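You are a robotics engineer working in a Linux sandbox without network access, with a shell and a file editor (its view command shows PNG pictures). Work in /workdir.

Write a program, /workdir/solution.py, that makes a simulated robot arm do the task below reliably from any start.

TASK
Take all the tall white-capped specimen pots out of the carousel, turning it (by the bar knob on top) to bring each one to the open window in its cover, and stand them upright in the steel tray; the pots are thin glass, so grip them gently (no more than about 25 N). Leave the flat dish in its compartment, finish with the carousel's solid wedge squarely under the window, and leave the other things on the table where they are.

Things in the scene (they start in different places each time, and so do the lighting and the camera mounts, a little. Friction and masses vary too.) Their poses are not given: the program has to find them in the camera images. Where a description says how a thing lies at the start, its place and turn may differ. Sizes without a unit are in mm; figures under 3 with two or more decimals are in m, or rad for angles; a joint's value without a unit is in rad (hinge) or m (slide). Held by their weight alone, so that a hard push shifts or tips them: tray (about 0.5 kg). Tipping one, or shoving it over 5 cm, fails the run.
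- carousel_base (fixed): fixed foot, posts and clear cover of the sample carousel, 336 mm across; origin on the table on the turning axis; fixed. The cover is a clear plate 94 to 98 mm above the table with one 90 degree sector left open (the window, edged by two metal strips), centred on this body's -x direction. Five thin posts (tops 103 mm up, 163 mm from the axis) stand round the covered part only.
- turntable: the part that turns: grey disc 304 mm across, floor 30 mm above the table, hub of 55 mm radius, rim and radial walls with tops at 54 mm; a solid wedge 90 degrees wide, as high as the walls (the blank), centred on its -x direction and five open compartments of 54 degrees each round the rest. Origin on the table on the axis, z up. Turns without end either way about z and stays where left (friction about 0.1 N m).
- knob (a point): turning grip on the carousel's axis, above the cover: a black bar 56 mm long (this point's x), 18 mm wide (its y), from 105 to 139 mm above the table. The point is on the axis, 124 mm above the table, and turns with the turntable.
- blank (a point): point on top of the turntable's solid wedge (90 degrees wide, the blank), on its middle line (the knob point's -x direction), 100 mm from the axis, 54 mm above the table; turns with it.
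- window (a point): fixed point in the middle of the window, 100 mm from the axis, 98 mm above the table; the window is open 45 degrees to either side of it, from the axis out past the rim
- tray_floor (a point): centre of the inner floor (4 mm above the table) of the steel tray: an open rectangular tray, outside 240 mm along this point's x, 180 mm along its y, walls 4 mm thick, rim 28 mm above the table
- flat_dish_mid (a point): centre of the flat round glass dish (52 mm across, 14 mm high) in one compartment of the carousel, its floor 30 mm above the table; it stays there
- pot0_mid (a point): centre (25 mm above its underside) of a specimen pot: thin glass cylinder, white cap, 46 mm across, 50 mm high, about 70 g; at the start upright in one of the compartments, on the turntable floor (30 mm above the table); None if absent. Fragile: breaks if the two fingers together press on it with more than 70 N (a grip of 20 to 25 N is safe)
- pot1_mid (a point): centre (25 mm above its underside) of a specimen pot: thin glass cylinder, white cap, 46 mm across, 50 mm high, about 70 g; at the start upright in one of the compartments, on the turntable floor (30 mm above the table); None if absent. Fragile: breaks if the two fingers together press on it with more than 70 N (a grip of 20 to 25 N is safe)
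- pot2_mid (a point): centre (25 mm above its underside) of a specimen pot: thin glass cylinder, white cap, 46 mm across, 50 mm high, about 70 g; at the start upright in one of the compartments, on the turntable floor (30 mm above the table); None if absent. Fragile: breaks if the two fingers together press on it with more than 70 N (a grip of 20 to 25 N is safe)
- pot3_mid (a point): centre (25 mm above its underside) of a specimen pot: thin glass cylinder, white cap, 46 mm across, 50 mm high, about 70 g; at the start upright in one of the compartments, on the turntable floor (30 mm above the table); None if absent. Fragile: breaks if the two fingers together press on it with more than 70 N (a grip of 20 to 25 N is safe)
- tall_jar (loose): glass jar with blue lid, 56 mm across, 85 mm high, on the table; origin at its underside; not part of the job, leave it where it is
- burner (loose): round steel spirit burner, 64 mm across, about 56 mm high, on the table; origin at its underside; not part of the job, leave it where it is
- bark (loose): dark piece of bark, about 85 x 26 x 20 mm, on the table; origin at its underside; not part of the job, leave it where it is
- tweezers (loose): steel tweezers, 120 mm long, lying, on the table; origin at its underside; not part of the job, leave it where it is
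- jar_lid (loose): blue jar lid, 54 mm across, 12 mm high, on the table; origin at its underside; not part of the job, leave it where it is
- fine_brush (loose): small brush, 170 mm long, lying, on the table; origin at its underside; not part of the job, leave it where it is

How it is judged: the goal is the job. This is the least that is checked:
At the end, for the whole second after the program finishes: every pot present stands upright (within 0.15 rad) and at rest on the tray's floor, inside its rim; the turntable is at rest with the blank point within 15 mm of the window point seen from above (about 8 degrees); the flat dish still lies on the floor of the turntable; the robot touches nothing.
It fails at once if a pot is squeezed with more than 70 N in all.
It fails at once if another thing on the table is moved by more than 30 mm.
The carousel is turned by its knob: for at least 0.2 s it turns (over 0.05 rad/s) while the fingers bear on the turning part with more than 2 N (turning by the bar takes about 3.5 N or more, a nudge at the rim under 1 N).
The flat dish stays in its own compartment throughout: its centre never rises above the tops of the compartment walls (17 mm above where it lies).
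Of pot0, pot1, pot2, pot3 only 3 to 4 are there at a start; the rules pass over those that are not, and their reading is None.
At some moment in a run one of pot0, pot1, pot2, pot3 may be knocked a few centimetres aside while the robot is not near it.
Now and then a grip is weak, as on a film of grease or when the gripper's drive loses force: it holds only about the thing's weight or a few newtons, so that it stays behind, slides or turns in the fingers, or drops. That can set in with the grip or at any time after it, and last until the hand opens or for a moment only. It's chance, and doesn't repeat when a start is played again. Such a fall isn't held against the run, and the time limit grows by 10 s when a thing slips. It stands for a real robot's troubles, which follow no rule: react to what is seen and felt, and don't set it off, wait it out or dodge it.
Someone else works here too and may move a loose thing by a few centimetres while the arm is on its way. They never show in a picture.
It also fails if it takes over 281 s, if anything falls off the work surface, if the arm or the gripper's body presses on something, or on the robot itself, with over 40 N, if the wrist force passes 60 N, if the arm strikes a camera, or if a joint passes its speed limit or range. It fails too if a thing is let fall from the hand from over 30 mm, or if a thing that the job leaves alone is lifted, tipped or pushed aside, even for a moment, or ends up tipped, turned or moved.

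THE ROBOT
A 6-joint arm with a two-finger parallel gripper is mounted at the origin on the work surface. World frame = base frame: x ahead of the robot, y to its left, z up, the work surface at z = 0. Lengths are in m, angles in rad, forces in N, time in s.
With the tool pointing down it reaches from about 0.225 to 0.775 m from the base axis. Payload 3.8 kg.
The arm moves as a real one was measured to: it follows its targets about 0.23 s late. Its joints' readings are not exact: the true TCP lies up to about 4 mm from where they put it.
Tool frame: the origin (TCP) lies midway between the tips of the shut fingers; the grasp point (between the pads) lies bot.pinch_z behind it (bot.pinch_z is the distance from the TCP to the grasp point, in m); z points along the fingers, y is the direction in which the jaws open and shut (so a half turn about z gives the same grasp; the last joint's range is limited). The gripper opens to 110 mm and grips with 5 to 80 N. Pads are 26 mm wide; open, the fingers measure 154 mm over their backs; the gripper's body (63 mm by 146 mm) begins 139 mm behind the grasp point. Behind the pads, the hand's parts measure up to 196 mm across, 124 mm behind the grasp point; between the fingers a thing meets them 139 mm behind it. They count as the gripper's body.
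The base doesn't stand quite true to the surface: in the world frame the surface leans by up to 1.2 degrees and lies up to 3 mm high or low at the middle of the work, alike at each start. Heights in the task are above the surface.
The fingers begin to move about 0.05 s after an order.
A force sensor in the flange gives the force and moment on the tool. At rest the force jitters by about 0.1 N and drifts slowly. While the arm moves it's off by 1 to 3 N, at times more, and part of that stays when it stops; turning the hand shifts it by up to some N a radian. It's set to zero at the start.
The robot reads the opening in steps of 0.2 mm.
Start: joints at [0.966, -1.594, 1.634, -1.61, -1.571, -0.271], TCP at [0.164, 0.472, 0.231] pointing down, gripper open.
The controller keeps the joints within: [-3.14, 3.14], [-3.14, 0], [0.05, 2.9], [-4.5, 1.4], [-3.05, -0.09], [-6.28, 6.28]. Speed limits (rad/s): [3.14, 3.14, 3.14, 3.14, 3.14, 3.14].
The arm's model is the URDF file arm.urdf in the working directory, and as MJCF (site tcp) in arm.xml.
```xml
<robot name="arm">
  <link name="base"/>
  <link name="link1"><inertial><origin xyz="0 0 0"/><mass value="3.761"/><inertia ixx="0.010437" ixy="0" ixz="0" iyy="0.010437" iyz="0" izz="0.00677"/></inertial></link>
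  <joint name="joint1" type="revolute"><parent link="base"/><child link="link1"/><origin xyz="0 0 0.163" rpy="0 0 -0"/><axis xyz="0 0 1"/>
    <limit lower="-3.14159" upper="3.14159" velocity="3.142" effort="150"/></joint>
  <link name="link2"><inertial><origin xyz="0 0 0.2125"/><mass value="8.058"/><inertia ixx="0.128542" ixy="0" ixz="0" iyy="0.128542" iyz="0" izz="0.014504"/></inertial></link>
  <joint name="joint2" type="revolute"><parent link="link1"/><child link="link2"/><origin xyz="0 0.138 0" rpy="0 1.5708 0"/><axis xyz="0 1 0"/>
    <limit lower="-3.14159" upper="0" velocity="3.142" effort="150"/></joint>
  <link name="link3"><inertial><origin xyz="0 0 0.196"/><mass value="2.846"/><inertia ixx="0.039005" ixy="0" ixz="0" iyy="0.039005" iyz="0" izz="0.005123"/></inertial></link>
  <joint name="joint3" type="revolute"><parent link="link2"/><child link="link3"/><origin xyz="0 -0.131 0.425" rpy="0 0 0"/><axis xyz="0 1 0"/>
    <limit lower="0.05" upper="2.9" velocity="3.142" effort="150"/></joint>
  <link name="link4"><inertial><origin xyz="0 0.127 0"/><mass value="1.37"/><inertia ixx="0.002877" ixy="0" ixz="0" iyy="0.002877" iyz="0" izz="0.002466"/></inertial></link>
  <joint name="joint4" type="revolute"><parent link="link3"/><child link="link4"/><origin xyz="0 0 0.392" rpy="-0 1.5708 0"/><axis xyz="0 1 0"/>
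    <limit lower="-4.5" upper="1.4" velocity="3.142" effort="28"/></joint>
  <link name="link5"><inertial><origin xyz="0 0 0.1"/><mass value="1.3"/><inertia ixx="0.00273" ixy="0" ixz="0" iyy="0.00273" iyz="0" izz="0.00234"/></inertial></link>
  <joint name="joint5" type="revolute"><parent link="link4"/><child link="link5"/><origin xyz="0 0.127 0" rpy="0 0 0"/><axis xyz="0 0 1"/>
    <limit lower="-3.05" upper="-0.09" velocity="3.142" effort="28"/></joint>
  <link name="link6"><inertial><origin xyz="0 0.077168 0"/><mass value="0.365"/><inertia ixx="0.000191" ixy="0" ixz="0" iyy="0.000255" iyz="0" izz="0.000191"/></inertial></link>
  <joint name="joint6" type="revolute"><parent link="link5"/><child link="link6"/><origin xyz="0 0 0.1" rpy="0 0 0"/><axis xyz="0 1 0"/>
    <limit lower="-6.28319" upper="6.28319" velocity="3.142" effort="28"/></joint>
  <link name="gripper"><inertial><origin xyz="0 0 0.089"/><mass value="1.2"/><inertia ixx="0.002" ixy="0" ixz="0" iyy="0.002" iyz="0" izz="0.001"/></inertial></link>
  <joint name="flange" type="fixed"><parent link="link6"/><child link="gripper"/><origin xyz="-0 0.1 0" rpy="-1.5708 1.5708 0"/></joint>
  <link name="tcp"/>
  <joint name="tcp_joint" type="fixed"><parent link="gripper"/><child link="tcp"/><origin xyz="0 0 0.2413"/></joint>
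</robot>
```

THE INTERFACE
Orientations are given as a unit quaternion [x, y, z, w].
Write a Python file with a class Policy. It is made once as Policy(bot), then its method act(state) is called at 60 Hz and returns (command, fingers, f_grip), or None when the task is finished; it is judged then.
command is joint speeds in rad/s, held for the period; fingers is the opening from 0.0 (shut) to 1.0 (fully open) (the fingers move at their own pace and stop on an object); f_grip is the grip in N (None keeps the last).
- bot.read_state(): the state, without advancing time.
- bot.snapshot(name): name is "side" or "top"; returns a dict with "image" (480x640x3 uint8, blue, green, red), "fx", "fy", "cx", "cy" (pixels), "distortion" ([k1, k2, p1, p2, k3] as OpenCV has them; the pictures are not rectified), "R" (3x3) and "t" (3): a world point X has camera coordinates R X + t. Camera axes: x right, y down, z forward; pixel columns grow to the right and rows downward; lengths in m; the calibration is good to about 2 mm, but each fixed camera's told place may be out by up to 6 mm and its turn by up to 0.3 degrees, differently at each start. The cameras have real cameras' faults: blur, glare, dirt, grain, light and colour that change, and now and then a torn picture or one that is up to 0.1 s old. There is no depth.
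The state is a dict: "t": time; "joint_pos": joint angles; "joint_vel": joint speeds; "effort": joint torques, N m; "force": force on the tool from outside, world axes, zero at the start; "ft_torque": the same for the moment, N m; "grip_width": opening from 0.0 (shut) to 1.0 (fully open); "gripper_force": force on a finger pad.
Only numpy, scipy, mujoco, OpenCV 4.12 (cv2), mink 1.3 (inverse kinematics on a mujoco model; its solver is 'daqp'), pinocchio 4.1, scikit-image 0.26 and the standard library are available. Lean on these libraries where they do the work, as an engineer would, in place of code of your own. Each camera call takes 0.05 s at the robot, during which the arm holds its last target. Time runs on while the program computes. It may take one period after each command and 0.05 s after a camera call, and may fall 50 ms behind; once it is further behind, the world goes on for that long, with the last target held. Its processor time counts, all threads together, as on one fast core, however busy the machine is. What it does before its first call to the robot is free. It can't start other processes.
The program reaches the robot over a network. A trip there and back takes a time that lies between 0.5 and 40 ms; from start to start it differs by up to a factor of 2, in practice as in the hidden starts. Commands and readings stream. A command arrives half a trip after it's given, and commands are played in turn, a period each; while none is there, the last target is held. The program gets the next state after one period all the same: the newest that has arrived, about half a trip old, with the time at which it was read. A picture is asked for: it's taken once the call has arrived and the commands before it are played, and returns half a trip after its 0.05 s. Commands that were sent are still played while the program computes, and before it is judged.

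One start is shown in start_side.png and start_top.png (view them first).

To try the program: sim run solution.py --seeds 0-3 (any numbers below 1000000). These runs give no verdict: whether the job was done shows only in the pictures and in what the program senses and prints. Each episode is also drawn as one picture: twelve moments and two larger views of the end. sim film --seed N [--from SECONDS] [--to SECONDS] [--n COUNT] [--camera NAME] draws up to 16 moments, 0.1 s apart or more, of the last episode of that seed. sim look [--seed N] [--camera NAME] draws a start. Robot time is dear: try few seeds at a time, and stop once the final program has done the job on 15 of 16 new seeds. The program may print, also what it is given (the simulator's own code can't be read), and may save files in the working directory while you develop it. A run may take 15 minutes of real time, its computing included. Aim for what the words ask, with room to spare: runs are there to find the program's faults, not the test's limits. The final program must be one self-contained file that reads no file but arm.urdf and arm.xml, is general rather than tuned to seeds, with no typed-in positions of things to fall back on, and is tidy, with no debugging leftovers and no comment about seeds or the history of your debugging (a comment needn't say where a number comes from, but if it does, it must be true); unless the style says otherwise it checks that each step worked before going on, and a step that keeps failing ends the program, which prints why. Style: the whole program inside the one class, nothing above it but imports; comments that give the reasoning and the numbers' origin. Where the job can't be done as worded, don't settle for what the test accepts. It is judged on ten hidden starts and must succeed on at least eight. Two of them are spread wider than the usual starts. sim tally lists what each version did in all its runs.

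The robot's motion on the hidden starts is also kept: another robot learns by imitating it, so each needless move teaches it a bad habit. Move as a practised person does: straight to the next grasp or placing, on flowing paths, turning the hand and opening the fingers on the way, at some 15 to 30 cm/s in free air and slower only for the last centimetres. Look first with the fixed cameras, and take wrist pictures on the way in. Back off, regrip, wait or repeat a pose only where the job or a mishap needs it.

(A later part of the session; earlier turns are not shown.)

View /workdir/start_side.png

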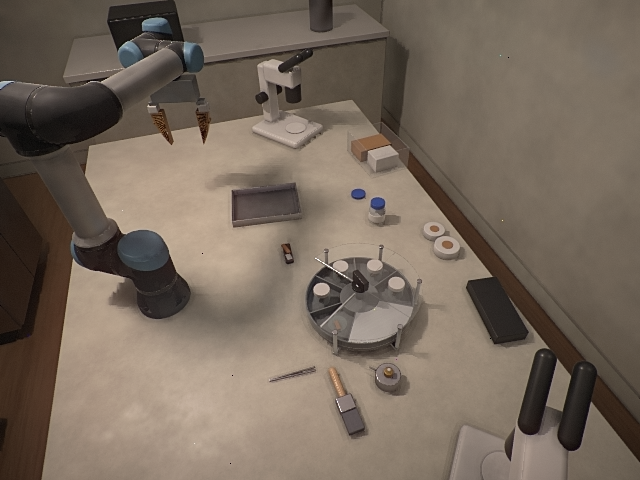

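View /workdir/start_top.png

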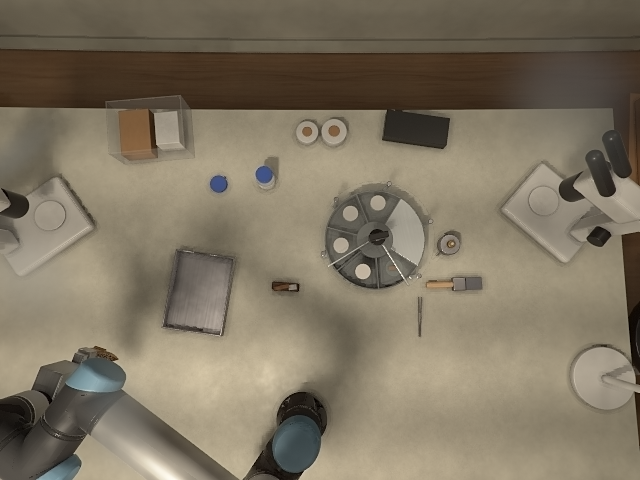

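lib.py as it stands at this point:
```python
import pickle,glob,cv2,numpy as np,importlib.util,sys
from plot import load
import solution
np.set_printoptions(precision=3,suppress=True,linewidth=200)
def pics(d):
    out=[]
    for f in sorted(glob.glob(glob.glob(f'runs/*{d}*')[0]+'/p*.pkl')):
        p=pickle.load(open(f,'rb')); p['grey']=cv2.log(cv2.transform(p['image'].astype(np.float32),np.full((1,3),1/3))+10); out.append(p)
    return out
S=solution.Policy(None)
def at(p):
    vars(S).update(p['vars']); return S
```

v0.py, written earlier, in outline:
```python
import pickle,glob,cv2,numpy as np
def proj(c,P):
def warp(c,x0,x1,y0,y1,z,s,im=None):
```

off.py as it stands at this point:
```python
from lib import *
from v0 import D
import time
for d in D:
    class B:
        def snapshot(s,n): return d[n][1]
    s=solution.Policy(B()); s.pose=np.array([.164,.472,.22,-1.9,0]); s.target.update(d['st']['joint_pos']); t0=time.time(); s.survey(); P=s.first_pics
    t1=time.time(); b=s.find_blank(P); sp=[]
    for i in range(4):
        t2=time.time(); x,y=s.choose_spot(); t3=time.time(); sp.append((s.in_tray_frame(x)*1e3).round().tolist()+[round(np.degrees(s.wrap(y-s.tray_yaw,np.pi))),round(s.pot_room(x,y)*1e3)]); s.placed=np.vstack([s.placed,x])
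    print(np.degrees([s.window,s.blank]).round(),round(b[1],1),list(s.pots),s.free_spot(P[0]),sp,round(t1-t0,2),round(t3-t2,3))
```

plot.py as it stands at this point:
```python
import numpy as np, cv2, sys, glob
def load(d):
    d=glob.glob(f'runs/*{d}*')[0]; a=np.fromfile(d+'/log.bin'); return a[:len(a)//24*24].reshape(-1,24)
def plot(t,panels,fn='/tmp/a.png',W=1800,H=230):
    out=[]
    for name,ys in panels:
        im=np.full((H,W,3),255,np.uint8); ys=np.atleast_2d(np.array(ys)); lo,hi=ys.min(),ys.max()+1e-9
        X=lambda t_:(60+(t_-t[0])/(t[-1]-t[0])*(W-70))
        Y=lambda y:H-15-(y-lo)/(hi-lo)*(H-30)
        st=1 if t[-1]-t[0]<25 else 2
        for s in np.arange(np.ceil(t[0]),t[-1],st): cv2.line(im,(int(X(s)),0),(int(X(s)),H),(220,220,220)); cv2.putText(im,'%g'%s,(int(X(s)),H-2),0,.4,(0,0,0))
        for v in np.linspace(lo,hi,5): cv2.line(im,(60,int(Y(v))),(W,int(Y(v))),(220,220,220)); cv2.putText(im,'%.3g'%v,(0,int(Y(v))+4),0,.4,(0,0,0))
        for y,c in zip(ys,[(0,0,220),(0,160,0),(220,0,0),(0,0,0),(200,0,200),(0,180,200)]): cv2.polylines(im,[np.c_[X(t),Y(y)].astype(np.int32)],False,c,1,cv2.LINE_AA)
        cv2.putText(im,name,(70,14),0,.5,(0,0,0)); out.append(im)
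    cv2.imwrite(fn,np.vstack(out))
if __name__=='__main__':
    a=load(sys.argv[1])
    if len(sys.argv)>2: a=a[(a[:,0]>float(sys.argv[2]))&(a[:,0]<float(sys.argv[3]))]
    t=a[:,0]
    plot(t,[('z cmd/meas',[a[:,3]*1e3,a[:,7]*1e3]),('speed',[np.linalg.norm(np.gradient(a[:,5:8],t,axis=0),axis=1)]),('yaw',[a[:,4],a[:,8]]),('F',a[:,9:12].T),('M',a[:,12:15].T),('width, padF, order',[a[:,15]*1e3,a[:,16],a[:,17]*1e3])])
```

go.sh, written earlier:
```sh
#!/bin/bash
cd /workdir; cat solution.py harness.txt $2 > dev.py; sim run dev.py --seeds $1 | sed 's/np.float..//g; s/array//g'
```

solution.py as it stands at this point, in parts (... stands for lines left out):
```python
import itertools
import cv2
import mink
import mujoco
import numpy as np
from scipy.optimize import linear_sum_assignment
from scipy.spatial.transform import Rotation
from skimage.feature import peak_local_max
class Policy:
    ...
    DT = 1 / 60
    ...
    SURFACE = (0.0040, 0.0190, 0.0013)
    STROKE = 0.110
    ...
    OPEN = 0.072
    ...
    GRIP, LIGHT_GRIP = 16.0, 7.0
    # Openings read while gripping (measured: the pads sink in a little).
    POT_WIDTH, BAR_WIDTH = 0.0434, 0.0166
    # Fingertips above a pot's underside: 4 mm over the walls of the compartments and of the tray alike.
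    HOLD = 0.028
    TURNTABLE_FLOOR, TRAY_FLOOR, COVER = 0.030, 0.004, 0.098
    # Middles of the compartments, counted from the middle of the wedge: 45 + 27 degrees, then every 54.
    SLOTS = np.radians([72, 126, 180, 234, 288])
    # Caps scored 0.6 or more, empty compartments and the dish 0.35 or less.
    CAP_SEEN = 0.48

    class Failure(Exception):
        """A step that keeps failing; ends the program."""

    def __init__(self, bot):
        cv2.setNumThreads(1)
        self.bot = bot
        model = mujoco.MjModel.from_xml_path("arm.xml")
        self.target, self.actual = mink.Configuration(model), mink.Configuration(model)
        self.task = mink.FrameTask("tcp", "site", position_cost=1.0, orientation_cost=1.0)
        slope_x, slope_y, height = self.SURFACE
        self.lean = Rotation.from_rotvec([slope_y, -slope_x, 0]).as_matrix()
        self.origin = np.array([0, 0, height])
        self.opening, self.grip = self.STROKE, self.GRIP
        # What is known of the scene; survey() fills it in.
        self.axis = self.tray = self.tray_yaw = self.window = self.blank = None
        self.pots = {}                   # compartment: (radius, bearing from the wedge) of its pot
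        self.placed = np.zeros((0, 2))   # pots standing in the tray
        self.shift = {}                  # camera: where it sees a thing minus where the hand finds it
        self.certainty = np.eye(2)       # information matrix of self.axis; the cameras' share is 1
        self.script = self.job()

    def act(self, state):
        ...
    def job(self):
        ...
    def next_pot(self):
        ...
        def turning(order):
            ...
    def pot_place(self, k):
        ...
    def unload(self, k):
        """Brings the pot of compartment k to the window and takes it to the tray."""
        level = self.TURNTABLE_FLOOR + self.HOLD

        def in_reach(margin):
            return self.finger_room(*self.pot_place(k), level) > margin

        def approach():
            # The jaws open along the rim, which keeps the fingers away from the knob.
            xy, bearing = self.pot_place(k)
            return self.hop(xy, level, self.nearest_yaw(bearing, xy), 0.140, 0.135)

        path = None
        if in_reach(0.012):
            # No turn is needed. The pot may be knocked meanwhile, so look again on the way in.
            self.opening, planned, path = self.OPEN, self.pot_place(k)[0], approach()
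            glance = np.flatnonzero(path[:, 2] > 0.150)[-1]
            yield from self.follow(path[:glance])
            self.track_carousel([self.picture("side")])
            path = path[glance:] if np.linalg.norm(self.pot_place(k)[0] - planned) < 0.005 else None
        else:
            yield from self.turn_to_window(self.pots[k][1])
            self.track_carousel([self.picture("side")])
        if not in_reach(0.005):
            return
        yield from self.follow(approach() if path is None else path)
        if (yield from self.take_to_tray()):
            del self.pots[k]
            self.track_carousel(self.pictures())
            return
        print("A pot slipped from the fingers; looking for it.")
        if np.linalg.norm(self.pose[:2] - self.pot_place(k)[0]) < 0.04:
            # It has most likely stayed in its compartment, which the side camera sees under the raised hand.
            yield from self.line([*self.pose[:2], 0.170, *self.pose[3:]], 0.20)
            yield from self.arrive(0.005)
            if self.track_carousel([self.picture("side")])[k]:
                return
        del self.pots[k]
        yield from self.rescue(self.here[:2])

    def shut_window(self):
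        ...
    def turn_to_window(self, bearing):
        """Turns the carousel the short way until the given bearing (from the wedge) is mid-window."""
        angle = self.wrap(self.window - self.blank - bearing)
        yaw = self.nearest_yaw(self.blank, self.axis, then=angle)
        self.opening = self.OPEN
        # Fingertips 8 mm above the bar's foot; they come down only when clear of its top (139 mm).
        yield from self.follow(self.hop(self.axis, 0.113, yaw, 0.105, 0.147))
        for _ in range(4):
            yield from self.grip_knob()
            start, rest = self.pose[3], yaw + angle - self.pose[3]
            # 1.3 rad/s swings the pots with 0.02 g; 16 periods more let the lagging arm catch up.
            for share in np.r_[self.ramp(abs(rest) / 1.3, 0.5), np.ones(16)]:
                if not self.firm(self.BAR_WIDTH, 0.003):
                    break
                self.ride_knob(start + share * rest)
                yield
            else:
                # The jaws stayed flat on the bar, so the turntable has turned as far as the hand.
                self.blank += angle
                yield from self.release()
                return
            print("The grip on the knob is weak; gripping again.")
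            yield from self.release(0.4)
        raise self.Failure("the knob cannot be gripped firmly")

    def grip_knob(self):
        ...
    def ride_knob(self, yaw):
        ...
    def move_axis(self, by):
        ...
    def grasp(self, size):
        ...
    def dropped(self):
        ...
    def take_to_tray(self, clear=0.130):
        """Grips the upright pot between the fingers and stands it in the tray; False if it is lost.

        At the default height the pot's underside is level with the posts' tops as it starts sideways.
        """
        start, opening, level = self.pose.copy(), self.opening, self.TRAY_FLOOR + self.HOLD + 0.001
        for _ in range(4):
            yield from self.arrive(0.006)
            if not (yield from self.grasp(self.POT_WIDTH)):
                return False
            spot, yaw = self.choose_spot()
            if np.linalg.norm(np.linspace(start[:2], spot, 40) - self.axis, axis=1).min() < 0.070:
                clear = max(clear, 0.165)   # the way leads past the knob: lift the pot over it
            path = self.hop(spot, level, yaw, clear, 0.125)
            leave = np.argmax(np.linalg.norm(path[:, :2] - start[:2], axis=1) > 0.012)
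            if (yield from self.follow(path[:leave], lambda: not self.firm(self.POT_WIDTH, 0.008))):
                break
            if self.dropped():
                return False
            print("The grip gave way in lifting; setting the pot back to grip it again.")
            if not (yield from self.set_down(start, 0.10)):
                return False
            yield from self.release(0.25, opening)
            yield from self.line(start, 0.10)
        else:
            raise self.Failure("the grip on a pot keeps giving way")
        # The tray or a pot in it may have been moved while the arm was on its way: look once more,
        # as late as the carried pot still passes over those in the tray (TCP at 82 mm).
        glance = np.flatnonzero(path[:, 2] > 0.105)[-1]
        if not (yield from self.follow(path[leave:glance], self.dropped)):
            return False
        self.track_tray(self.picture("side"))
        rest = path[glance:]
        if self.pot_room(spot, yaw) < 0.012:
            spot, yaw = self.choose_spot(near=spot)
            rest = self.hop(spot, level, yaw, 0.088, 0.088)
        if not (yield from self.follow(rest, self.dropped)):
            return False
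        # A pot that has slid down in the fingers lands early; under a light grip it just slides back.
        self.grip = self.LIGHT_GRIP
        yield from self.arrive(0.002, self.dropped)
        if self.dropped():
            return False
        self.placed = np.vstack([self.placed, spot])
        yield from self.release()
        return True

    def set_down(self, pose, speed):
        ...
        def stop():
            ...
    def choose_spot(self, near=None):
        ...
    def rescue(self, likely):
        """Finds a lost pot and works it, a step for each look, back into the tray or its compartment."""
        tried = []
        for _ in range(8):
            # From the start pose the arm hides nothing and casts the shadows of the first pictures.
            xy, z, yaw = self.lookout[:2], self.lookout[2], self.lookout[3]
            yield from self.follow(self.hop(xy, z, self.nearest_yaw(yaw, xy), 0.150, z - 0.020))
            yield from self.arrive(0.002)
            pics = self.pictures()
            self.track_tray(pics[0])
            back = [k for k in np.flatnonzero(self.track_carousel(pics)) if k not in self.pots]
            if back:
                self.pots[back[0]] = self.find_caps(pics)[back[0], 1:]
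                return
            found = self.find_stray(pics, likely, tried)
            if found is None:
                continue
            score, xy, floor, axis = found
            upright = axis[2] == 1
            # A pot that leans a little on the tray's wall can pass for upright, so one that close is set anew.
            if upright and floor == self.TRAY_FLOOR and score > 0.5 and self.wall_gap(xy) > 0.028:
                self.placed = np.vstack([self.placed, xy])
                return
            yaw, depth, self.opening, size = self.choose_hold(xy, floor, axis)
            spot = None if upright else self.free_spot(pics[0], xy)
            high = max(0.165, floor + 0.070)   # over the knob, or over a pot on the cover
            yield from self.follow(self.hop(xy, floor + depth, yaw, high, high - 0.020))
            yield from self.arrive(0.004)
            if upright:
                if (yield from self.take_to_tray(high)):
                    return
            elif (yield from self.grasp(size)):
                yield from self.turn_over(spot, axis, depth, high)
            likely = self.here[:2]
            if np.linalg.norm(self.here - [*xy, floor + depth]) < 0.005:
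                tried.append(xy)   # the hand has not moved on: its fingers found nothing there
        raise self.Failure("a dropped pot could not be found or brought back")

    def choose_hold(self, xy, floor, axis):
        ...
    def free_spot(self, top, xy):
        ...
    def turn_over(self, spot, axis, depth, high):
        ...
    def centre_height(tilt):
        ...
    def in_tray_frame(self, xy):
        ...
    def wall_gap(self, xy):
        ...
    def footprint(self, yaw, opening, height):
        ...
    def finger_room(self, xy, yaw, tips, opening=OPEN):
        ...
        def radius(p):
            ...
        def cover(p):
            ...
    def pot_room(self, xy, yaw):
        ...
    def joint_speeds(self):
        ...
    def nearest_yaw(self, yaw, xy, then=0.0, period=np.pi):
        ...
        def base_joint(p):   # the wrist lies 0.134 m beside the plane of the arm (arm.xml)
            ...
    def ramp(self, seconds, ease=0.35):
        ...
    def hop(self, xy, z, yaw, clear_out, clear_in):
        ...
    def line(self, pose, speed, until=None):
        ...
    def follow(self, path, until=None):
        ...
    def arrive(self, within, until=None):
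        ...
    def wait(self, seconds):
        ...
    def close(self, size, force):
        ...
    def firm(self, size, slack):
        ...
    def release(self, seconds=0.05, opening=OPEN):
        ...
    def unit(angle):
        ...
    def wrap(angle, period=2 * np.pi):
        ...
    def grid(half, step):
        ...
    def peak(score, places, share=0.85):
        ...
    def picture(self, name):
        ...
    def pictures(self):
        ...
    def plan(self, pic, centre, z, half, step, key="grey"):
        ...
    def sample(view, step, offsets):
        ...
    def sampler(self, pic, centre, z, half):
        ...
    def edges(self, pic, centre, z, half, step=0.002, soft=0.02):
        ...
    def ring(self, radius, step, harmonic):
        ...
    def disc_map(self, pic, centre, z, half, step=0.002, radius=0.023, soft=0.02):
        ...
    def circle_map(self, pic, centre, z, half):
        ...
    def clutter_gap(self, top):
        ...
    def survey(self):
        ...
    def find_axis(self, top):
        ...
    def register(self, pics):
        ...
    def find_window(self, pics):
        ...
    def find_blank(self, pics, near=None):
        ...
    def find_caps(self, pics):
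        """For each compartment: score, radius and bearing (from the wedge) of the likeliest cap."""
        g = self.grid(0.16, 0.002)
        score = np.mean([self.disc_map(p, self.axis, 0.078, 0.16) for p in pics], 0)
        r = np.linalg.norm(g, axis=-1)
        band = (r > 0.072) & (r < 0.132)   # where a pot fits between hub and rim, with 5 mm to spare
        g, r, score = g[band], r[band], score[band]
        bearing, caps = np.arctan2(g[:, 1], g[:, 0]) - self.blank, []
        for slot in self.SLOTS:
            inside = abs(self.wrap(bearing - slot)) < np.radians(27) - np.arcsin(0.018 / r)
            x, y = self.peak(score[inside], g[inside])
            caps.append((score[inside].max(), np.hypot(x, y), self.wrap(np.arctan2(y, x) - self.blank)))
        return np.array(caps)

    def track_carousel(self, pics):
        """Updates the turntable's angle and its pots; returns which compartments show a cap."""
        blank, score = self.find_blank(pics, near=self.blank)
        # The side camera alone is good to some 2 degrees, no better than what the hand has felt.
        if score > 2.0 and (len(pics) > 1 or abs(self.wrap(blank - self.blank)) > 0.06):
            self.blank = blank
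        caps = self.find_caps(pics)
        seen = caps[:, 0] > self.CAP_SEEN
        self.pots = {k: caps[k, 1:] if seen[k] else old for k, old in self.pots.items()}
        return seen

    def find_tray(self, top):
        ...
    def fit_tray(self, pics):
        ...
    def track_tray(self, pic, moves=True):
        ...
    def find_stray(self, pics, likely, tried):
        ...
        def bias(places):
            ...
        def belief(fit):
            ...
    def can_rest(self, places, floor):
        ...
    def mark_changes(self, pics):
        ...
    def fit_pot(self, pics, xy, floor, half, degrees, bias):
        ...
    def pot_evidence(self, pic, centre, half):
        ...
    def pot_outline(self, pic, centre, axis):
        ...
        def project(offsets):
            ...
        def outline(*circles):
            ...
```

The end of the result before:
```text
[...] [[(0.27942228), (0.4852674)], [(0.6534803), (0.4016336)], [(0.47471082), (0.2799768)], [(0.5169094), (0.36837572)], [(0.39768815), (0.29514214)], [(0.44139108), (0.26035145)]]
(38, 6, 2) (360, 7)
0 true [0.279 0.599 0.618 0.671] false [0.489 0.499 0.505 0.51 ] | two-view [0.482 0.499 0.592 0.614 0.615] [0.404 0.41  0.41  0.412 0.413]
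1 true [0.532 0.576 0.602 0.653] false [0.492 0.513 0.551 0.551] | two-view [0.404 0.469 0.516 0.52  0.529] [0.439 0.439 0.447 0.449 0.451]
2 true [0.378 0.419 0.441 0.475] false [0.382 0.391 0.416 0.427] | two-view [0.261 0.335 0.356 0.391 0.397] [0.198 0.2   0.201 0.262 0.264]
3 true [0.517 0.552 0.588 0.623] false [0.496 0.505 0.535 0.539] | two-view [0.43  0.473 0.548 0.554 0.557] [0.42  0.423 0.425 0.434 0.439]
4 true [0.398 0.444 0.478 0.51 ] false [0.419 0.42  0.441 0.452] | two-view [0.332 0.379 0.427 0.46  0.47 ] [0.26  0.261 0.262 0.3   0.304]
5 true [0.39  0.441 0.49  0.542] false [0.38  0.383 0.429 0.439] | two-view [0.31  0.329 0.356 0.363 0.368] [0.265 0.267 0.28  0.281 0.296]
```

```bash
cd /workdir; cat >> t6.py <<'E'
for j in range(6): print(j,np.sort(R[:,j,0]-R[:,j,1])[:6])
for d in sorted(os.listdir('runs')):
    P=pics(d)
    for i,p in enumerate(P):
        v=p['vars']
        if p['name']=='top' and 'pots' in v and v['here'][2]<.04 and i+1<len(P):
            s=at(p); s.blank=s.find_blank(P[i:i+2],s.blank)[0]; c=s.find_caps(P[i:i+2]); a=s.find_caps([p]); b=s.find_caps([P[i+1]])
            for k in range(5):
                if .38<c[k,0]<.62: print(d,p['time'],k,k in s.pots,c[k],a[k],b[k])
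E
python3 t6.py | sed 's/np.float..//g' | tail -n +10
```

```text
0 [-0.206  0.119  0.227  0.244  0.269  0.271]
1 [0.178 0.2   0.223 0.227 0.252 0.252]
2 [0.133 0.155 0.157 0.185 0.195 0.215]
3 [0.149 0.213 0.22  0.237 0.24  0.245]
4 [0.103 0.136 0.178 0.182 0.21  0.231]
5 [0.181 0.252 0.267 0.274 0.294 0.299]
r17576280_1603 23.5333 0 True [0.616 0.109 1.315] [0.774 0.109 1.311] [0.458 0.109 1.319]
r17576311_1604 20.1083 0 True [0.619 0.104 1.301] [0.701 0.104 1.3  ] [0.538 0.104 1.308]
r17576473_1607 33.5167 0 True [0.499 0.108 1.286] [0.523 0.107 1.282] [0.474 0.108 1.291]
r17693243_7832 27.9667 1 False [0.396 0.101 2.264] [0.389 0.101 2.266] [0.402 0.101 2.263]
r17693243_7832 38.2333 1 False [0.404 0.101 2.264] [0.404 0.101 2.264] [0.404 0.101 2.263]
r17693243_7832 56.5083 1 False [0.392 0.101 2.264] [0.399 0.101 2.262] [0.386 0.101 2.266]
r18485238_15931 16.8417 1 False [0.413 0.11  2.189] [0.472 0.11  2.192] [0.353 0.111 2.185]
r18485571_15933 20.8833 2 False [0.412 0.112 2.918] [0.413 0.112 2.918] [0.412 0.112 2.918]
r18485571_15933 36.1083 2 False [0.41  0.112 2.919] [0.407 0.112 2.919] [0.413 0.112 2.918]
r18632442_20993 16.3917 3 False [ 0.41   0.101 -2.213] [ 0.412  0.101 -2.213] [ 0.407  0.101 -2.213]
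r18661308_22241 24.0167 0 True [0.482 0.094 1.217] [0.765 0.097 1.243] [0.756 0.084 1.109]
```

```bash
cd /workdir; cat > t7.py <<'E'
from lib import *
import os
from v0 import D
def feats(s,P):
    g=s.grid(.16,.002); r=np.linalg.norm(g,axis=-1); b=np.arctan2(g[...,1],g[...,0])-s.blank; out=[]
    M=np.mean([.4*s.disc_map(p,s.axis,.078,.16)+.6*s.circle_map(p,s.axis,.078,.16) for p in P],0)
    V=[s.plan(p,s.axis,.078,.16,.002) for p in P]; fl=(r>.06)&(r<.145)&(abs(s.wrap(b))>.85)
    for k in range(5):
        ins=(r>.072)&(r<.132)&(abs(s.wrap(b-s.SLOTS[k]))<np.radians(27)-np.arcsin(.018/np.maximum(r,.02))); c=s.peak(M[ins],g[ins]); dd=np.linalg.norm(g-c,axis=-1)
        L=[np.median(v[dd<.018])-np.median(v[(dd>.028)&(dd<.036)]) for v in V]
        L2=[np.median(v[dd<.018])-np.percentile(v[(dd>.028)&(dd<.036)],30) for v in V]
        out.append([k in s.pots,M[ins].max(),L[0],L[-1],M[ins].max()+np.mean(.3*np.tanh(np.array(L)/.25)),M[ins].max()+np.mean(.3*np.tanh(np.array(L2)/.25))])
    return out
R=[];R1=[]
for d in sorted(os.listdir('runs')):
    P=pics(d)
    for i,p in enumerate(P):
        v=p['vars']
        if p['name']=='top' and 'pots' in v and (v['here'][2]<.04 or (v['here'][2]>.21 and i>1)) and i+1<len(P):
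            s=at(p); s.blank=s.find_blank(P[i:i+2],s.blank)[0]; R+=feats(s,P[i:i+2])
        if p['name']=='side' and v.get('pots') and abs(v['here'][2]-.113)<.003:
            s=at(p); k=min(s.pots,key=lambda k:abs(s.wrap(s.blank+s.pots[k][1]-s.window))); R1.append(feats(s,[p])[k])
for d in D:
    class B:
        def snapshot(s,n): return d[n][2]
    s=solution.Policy(B()); s.survey(); R+=feats(s,s.first_pics)
R=np.array(R); print(len(R))
for j in range(1,6): print(j,np.sort(R[R[:,0]==1,j])[:7],np.sort(R[R[:,0]==0,j])[-7:],np.sort(np.array(R1)[:,j])[:4])
E
python3 t7.py
```

```text
715
1 [0.44  0.474 0.558 0.563 0.566 0.568 0.574] [0.412 0.415 0.418 0.419 0.43  0.435 0.786] [0.475 0.559 0.592 0.63 ]
2 [0.175 0.183 0.216 0.231 0.249 0.257 0.261] [0.23  0.23  0.24  0.242 0.244 0.292 0.866] [0.303 0.379 0.438 0.452]
3 [0.299 0.315 0.323 0.341 0.344 0.346 0.357] [0.366 0.366 0.371 0.386 0.46  0.519 1.083] [0.303 0.379 0.438 0.452]
4 [0.701 0.763 0.803 0.846 0.85  0.857 0.861] [0.549 0.559 0.561 0.566 0.567 0.588 1.085] [0.769 0.81  0.865 0.912]
5 [0.712 0.771 0.837 0.856 0.862 0.865 0.866] [0.621 0.624 0.639 0.643 0.65  0.66  1.085] [0.774 0.858 0.892 0.928]
```

```bash
cd /workdir; python3 - <<'E'
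s=open('solution.py').read()
def rep(a,b):
    global s
    assert s.count(a)==1,(s.count(a),a)
    s=s.replace(a,b)
rep('''    # Caps scored 0.6 or more, empty compartments and the dish 0.35 or less.
    CAP_SEEN = 0.48''','''    # In sample pictures caps scored 0.7 or more, empty compartments and the dish 0.6 or less.
    CAP_SEEN = 0.68''')
rep('''        score = np.mean([self.disc_map(p, self.axis, 0.078, 0.16) for p in pics], 0)
''','''        # The outline counts whatever its sign, since the wedge behind a cap may outshine it.
        score = np.mean([0.4 * self.disc_map(p, self.axis, 0.078, 0.16) + 0.6 * self.circle_map(p, self.axis, 0.078, 0.16)
                         for p in pics], 0)
        samplers = [self.sampler(p, self.axis, 0.078, 0.17) for p in pics]
        rings = np.array([0.008, 0.016, 0.030, 0.034])[:, None, None] * self.unit(np.arange(24) * np.pi / 12)
''')
rep('''            x, y = self.peak(score[inside], g[inside])
            caps.append((score[inside].max(), np.hypot(x, y), self.wrap(np.arctan2(y, x) - self.blank)))
''','''            x, y = self.peak(score[inside], g[inside])
            # The dish is round too, but hardly brighter than what surrounds it.
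            on, around = np.median([at(rings + [x, y]).reshape(2, -1) for at in samplers], axis=2).T
            white = 0.3 * np.tanh((on - around) / 0.25).mean()
            caps.append((score[inside].max() + white, np.hypot(x, y), self.wrap(np.arctan2(y, x) - self.blank)))
''')
rep('''        self.pots = {k: caps[k, 1:] if seen[k] else old for k, old in self.pots.items()}
        return seen''','''        for k in np.flatnonzero(seen):
            # A pot not known to be there (it fell back, or was overlooked) needs both cameras' word.
            if k in self.pots or (len(pics) > 1 and len(self.pots) + len(self.placed) < 4):
                self.pots[k] = caps[k, 1:]
        return seen''')
rep('''            back = [k for k in np.flatnonzero(self.track_carousel(pics)) if k not in self.pots]
            if back:
                self.pots[back[0]] = self.find_caps(pics)[back[0], 1:]
                return
''','''            self.track_carousel(pics)
            if len(self.pots) > waiting:
                return
''')
rep("        tried = []\n","        waiting, tried = len(self.pots), []\n")
rep('''        if (yield from self.take_to_tray()):
            del self.pots[k]
            self.track_carousel(self.pictures())
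            return
        print("A pot slipped from the fingers; looking for it.")
        if np.linalg.norm(self.pose[:2] - self.pot_place(k)[0]) < 0.04:
            # It has most likely stayed in its compartment, which the side camera sees under the raised hand.
''','''        xy, place = self.pose[:2], self.pots.pop(k)
        if (yield from self.take_to_tray()):
            return
        print("The fingers have lost a pot; looking for it.")
        if k not in self.missed and np.linalg.norm(self.pose[:2] - xy) < 0.04:
            # It has most likely stayed in its compartment, which the side camera sees under the raised hand.
            self.missed.add(k)
            self.pots[k] = place
''')
rep('''                return
        del self.pots[k]
        yield from self.rescue''','''                return
            del self.pots[k]
        yield from self.rescue''')
rep('''        yield from self.release()
        return True''','''        yield from self.release()
        # While the fingers open: a look at the carousel, which the arm does not hide from here.
        self.track_carousel(self.pictures())
        return True''')
rep("        self.shift = {}   ","        self.missed = set()              # compartments where a grasp has failed\n        self.shift = {}   ")
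open('solution.py','w').write(s)
E
python3 off.py | cut -c1-50 | head -24;  ./go.sh 30-37 > o6.txt; grep -vE "^    (tray|car) " o6.txt | cut -c1-220
```

```text
seed 30: ran (41.53 s)
  peaks (forces smoothed over 0.04 s; joint_speed as a share of its limit): {'wrist_N': 15.11, 'joint_speed': 0.59}
  printed:
    DIR runs/r19075284_29300
    SURVEY [ 0.555  -0.0312] {'top': ([-0.0014,  0.0001]), 'side': ([ 0.0033, -0.0002])} [186.  47.] [0, 1, 3] [0.5282 0.3874] 2
    Done: 3 pots stand in the tray and the wedge is under the window.
seed 31: ran (45.88 s, 0.05 s of it while the program computed)
  peaks (forces smoothed over 0.04 s; joint_speed as a share of its limit): {'wrist_N': 20.04, 'joint_speed': 0.6}; upsets: ['tray was moved 18 mm at 1.6 s', 'pot3 knocked at 39.2 s']
  printed:
    DIR runs/r19075022_29303
    SURVEY [ 0.5519 -0.1184] {'top': ([0.0052, 0.0018]), 'side': ([-0.0121, -0.0042])} [179.  63.] [0, 2, 3] [0.4222 0.2383] 2
    The grip gave way in lifting; setting the pot back to grip it again.
    The grip gave way in lifting; setting the pot back to grip it again.
    The fingers have lost a pot; looking for it.
    Done: 3 pots stand in the tray and the wedge is under the window.
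seed 32: ran (56.92 s, 0.06 s of it while the program computed)
  peaks (forces smoothed over 0.04 s; joint_speed as a share of its limit): {'wrist_N': 14.93, 'joint_speed': 0.53}; upsets: ['pot3 knocked at 23.8 s']
  printed:
    DIR runs/r19075065_29304
    SURVEY [ 0.4886 -0.2264] {'top': ([-0.0009,  0.0012]), 'side': ([ 0.0021, -0.0028])} [169. 231.] [0, 1, 2, 4] [0.4106 0.3964] 2
    Done: 4 pots stand in the tray and the wedge is under the window.
seed 33: ran (52.34 s, 0.05 s of it while the program computed)
  peaks (forces smoothed over 0.04 s; joint_speed as a share of its limit): {'wrist_N': 7.03, 'joint_speed': 0.55}; upsets: ['tray was moved 18 mm at 10.1 s']
  printed:
    DIR runs/r19075138_29305
    SURVEY [ 0.5022 -0.1431] {'top': ([0.0008, 0.0017]), 'side': ([-0.0018, -0.0039])} [165. 181.] [0, 1, 2, 4] [0.426  0.3022] 2
    Done: 4 pots stand in the tray and the wedge is under the window.
seed 34: ran (42.83 s)
  peaks (forces smoothed over 0.04 s; joint_speed as a share of its limit): {'wrist_N': 8.91, 'joint_speed': 0.59}
  printed:
    DIR runs/r19193233_507
    SURVEY [ 0.5391 -0.1026] {'top': ([-0.0009, -0.0012]), 'side': ([0.0022, 0.0028])} [189. 330.] [1, 2, 3] [0.5228 0.3681] 2
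    The grip gave way in lifting; setting the pot back to grip it again.
    Done: 3 pots stand in the tray and the wedge is under the window.
seed 35: ran (42.84 s)
  peaks (forces smoothed over 0.04 s; joint_speed as a share of its limit): {'wrist_N': 4.6, 'joint_speed': 0.62}; upsets: ['tray was moved 22 mm at 1.4 s']
  printed:
    DIR runs/r19217311_1359
    SURVEY [ 0.5547 -0.1895] {'top': ([0.0019, 0.0023]), 'side': ([-0.0045, -0.0054])} [205. 351.] [0, 1, 2] [0.4818 0.351 ] 2
    Done: 3 pots stand in the tray and the wedge is under the window.
seed 36: ran (54.96 s, 0.09 s of it while the program computed)
  peaks (forces smoothed over 0.04 s; joint_speed as a share of its limit): {'wrist_N': 13.3, 'joint_speed': 0.58}
  printed:
    DIR runs/r19231840_1910
    SURVEY [ 0.5176 -0.1505] {'top': ([-0.0001, -0.0017]), 'side': ([0.0002, 0.004 ])} [175. 307.] [1, 2, 3, 4] [0.5807 0.4037] 2
    Done: 4 pots stand in the tray and the wedge is under the window.
seed 37: ran (42.65 s)
  peaks (forces smoothed over 0.04 s; joint_speed as a share of its limit): {'wrist_N': 12.99, 'joint_speed': 0.62}
  printed:
    DIR runs/r19234208_1929
    SURVEY [ 0.5272 -0.18  ] {'top': ([0.0018, 0.    ]), 'side': ([-0.0041, -0.0001])} [191.  37.] [0, 2, 4] [0.4033 0.257 ] 2
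    Done: 3 pots stand in the tray and the wedge is under the window.
seed 30 drawn, picture: /workdir/pics/film_66_30.png
seed 31 drawn, picture: /workdir/pics/film_66_31.png
seed 32 drawn, picture: /workdir/pics/film_66_32.png
seed 33 drawn, picture: /workdir/pics/film_66_33.png
seed 34 drawn, picture: /workdir/pics/film_66_34.png
seed 35 drawn, picture: /workdir/pics/film_66_35.png
seed 36 drawn, picture: /workdir/pics/film_66_36.png
seed 37 drawn, picture: /workdir/pics/film_66_37.png
8 run
Traceback (most recent call last):
  File "/workdir/off.py", line 11, in <module>
    print(np.degrees([s.window,s.blank]).round(),round(b[1],1),list(s.pots),s.free_spot(P[0]),sp,round(t1-t0,2),round(t3-t2,3))
                                                                            ~~~~~~~~~~~^^^^^^
TypeError: Policy.free_spot() missing 1 required positional argument: 'xy'
```

```bash
cd /workdir; cat > ends.py <<'E'
import cv2,sys,glob,numpy as np
T=[]
for f in sys.argv[1:]:
    im=cv2.imread(f)[675:]; t=np.hstack([im[130:330,110:430],im[130:380,780:1080][::1][:200+50][25:225]]); t=cv2.resize(t,None,fx=1.45,fy=1.45,interpolation=cv2.INTER_CUBIC); cv2.putText(t,f.split('_')[-1][:-4],(5,20),0,.7,(0,0,255),2); T.append(t)
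T+=[T[0]*0]*(len(T)%2)
cv2.imwrite('/tmp/b.png',np.vstack([np.hstack(T[i:i+2]) for i in range(0,len(T),2)]))
E
python3 ends.py pics/film_66_*.png; python3 plot.py 29305 0 28
cat > weak.py <<'E'
from plot import *
import os
n=0
for d in sorted(os.listdir('runs'))[10:]:
    a=load(d); h=(a[:,17]<.036)&(a[:,17]>.03); i=np.flatnonzero(h)
    for g in np.split(i,np.flatnonzero(np.diff(i)>1)+1):
        if len(g)<8: continue
        r=a[g]; k=np.flatnonzero(r[:,16]>12)
        if not len(k): print(d,'never',r[0,0].round(1),r[:,16].max().round(1)); continue
        n+=1; r=r[k[0]:]; w=np.flatnonzero((r[:,16]<12)&(abs(r[:,16]-7)>.15)&(r[:,15]<.047))
        if len(w)>2: print(d,r[0,0].round(1),'onset %.2f dur %.2f z %.0f minF %.1f endw %.1f held %.1f'%(r[w[0],0]-r[0,0],r[w[-1],0]-r[w[0],0],r[w[0],7]*1e3,r[w,16].min(),r[-1,15]*1e3,r[-1,0]-r[0,0]))
print(n)
E
python3 weak.py
```

View /tmp/b.png

View /tmp/a.png

```text
r16464809_24940 4.0 onset 1.48 dur 0.20 z 150 minF 0.0 endw 39.6 held 1.7
r16464871_24939 8.1 onset 1.48 dur 0.18 z 150 minF 0.0 endw 41.0 held 1.7
r16529970_26472 4.4 onset 1.46 dur 0.20 z 150 minF 0.0 endw 39.6 held 1.7
r16529970_26472 17.4 onset 0.18 dur 0.35 z 58 minF 8.5 endw 43.8 held 0.5
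r16529970_26472 18.7 onset 2.34 dur 0.20 z 150 minF 0.0 endw 39.6 held 2.5
r16529970_26472 31.2 onset 1.45 dur 0.20 z 150 minF 0.0 endw 39.6 held 1.6
r16529970_26472 44.0 onset 1.80 dur 0.20 z 150 minF 0.0 endw 39.6 held 2.0
r16529980_26469 8.1 onset 1.66 dur 0.20 z 150 minF 0.0 endw 39.6 held 1.9
r16529980_26469 19.8 onset 0.86 dur 0.20 z 120 minF 0.0 endw 39.6 held 1.1
r16529980_26469 30.8 onset 1.48 dur 0.20 z 150 minF 0.0 endw 39.6 held 1.7
r16529980_26469 41.9 onset 1.75 dur 0.20 z 150 minF 0.0 endw 39.6 held 2.0
r16530090_26474 8.0 onset 0.21 dur 1.28 z 58 minF 0.0 endw 41.0 held 1.5
r16530090_26474 20.1 onset 1.13 dur 0.18 z 146 minF 0.0 endw 40.8 held 1.3
r16530090_26474 31.5 onset 0.87 dur 0.18 z 122 minF 0.0 endw 40.8 held 1.0
r16530238_26473 4.0 onset 2.53 dur 0.18 z 151 minF 0.0 endw 41.0 held 2.7
r16530238_26473 17.2 onset 0.48 dur 0.07 z 62 minF 6.2 endw 42.8 held 1.8
r16530238_26473 19.7 onset 2.50 dur 0.18 z 151 minF 0.0 endw 40.8 held 2.7
r16530238_26473 32.9 onset 1.86 dur 0.18 z 150 minF 0.0 endw 40.8 held 2.0
r16530238_26473 46.8 onset 2.33 dur 0.18 z 150 minF 0.0 endw 40.8 held 2.5
r16620330_28889 3.8 onset 0.17 dur 0.33 z 58 minF 3.3 endw 44.8 held 0.5
r16620330_28889 5.0 onset 1.72 dur 0.18 z 150 minF 0.0 endw 40.8 held 1.9
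r16620330_28889 17.2 onset 1.89 dur 0.18 z 150 minF 0.0 endw 40.8 held 2.1
r16620330_28889 30.6 onset 1.57 dur 0.18 z 150 minF 0.0 endw 40.8 held 1.8
r16655808_29546 8.5 onset 0.82 dur 0.20 z 117 minF 0.0 endw 39.6 held 1.0
r17576311_1604 27.9 onset 0.18 dur 0.33 z 58 minF 3.0 endw 44.8 held 0.5
r17693134_7836 7.8 onset 1.61 dur 0.20 z 150 minF 0.0 endw 39.6 held 1.8
r17693243_7832 8.4 onset 1.35 dur 0.18 z 150 minF 0.0 endw 41.0 held 1.5
r17693243_7832 38.2 onset 5.90 dur 1.13 z 37 minF 6.6 endw 45.4 held 7.0
r17693371_7830 3.9 onset 0.34 dur 1.98 z 58 minF 0.0 endw 39.6 held 2.3
r17693371_7830 13.1 onset 4.66 dur 1.43 z 37 minF 6.0 endw 44.6 held 6.1
r17693468_7835 8.0 onset 2.14 dur 0.20 z 150 minF 0.0 endw 39.6 held 2.3
r18485238_15931 8.0 onset 1.69 dur 0.20 z 150 minF 0.0 endw 39.6 held 1.9
r18485277_15930 7.8 onset 2.17 dur 0.20 z 150 minF 0.0 endw 39.6 held 2.4
r18485571_15933 7.7 onset 0.65 dur 1.30 z 81 minF 4.3 endw 44.4 held 2.0
r18485571_15933 10.6 onset 1.73 dur 0.18 z 150 minF 0.0 endw 40.8 held 1.9
r18485982_15932 8.3 onset 0.87 dur 0.18 z 122 minF 0.0 endw 41.0 held 1.0
r18632442_20993 7.9 onset 2.14 dur 0.20 z 150 minF 0.0 endw 39.6 held 2.3
r18632442_20993 41.2 onset 0.15 dur 0.08 z 58 minF 6.8 endw 44.0 held 0.5
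r18632442_20993 54.2 onset 1.53 dur 1.61 z 150 minF 4.5 endw 43.8 held 3.3
r18661308_22241 7.4 onset 1.48 dur 0.20 z 150 minF 0.0 endw 39.6 held 1.7
r19075022_29303 7.9 onset 0.17 dur 0.05 z 58 minF 2.8 endw 44.0 held 0.5
r19075022_29303 20.5 onset 0.45 dur 0.38 z 60 minF 0.0 endw 40.2 held 0.8
r19193233_507 18.4 onset 0.18 dur 0.05 z 58 minF 2.8 endw 44.0 held 0.5
111
```

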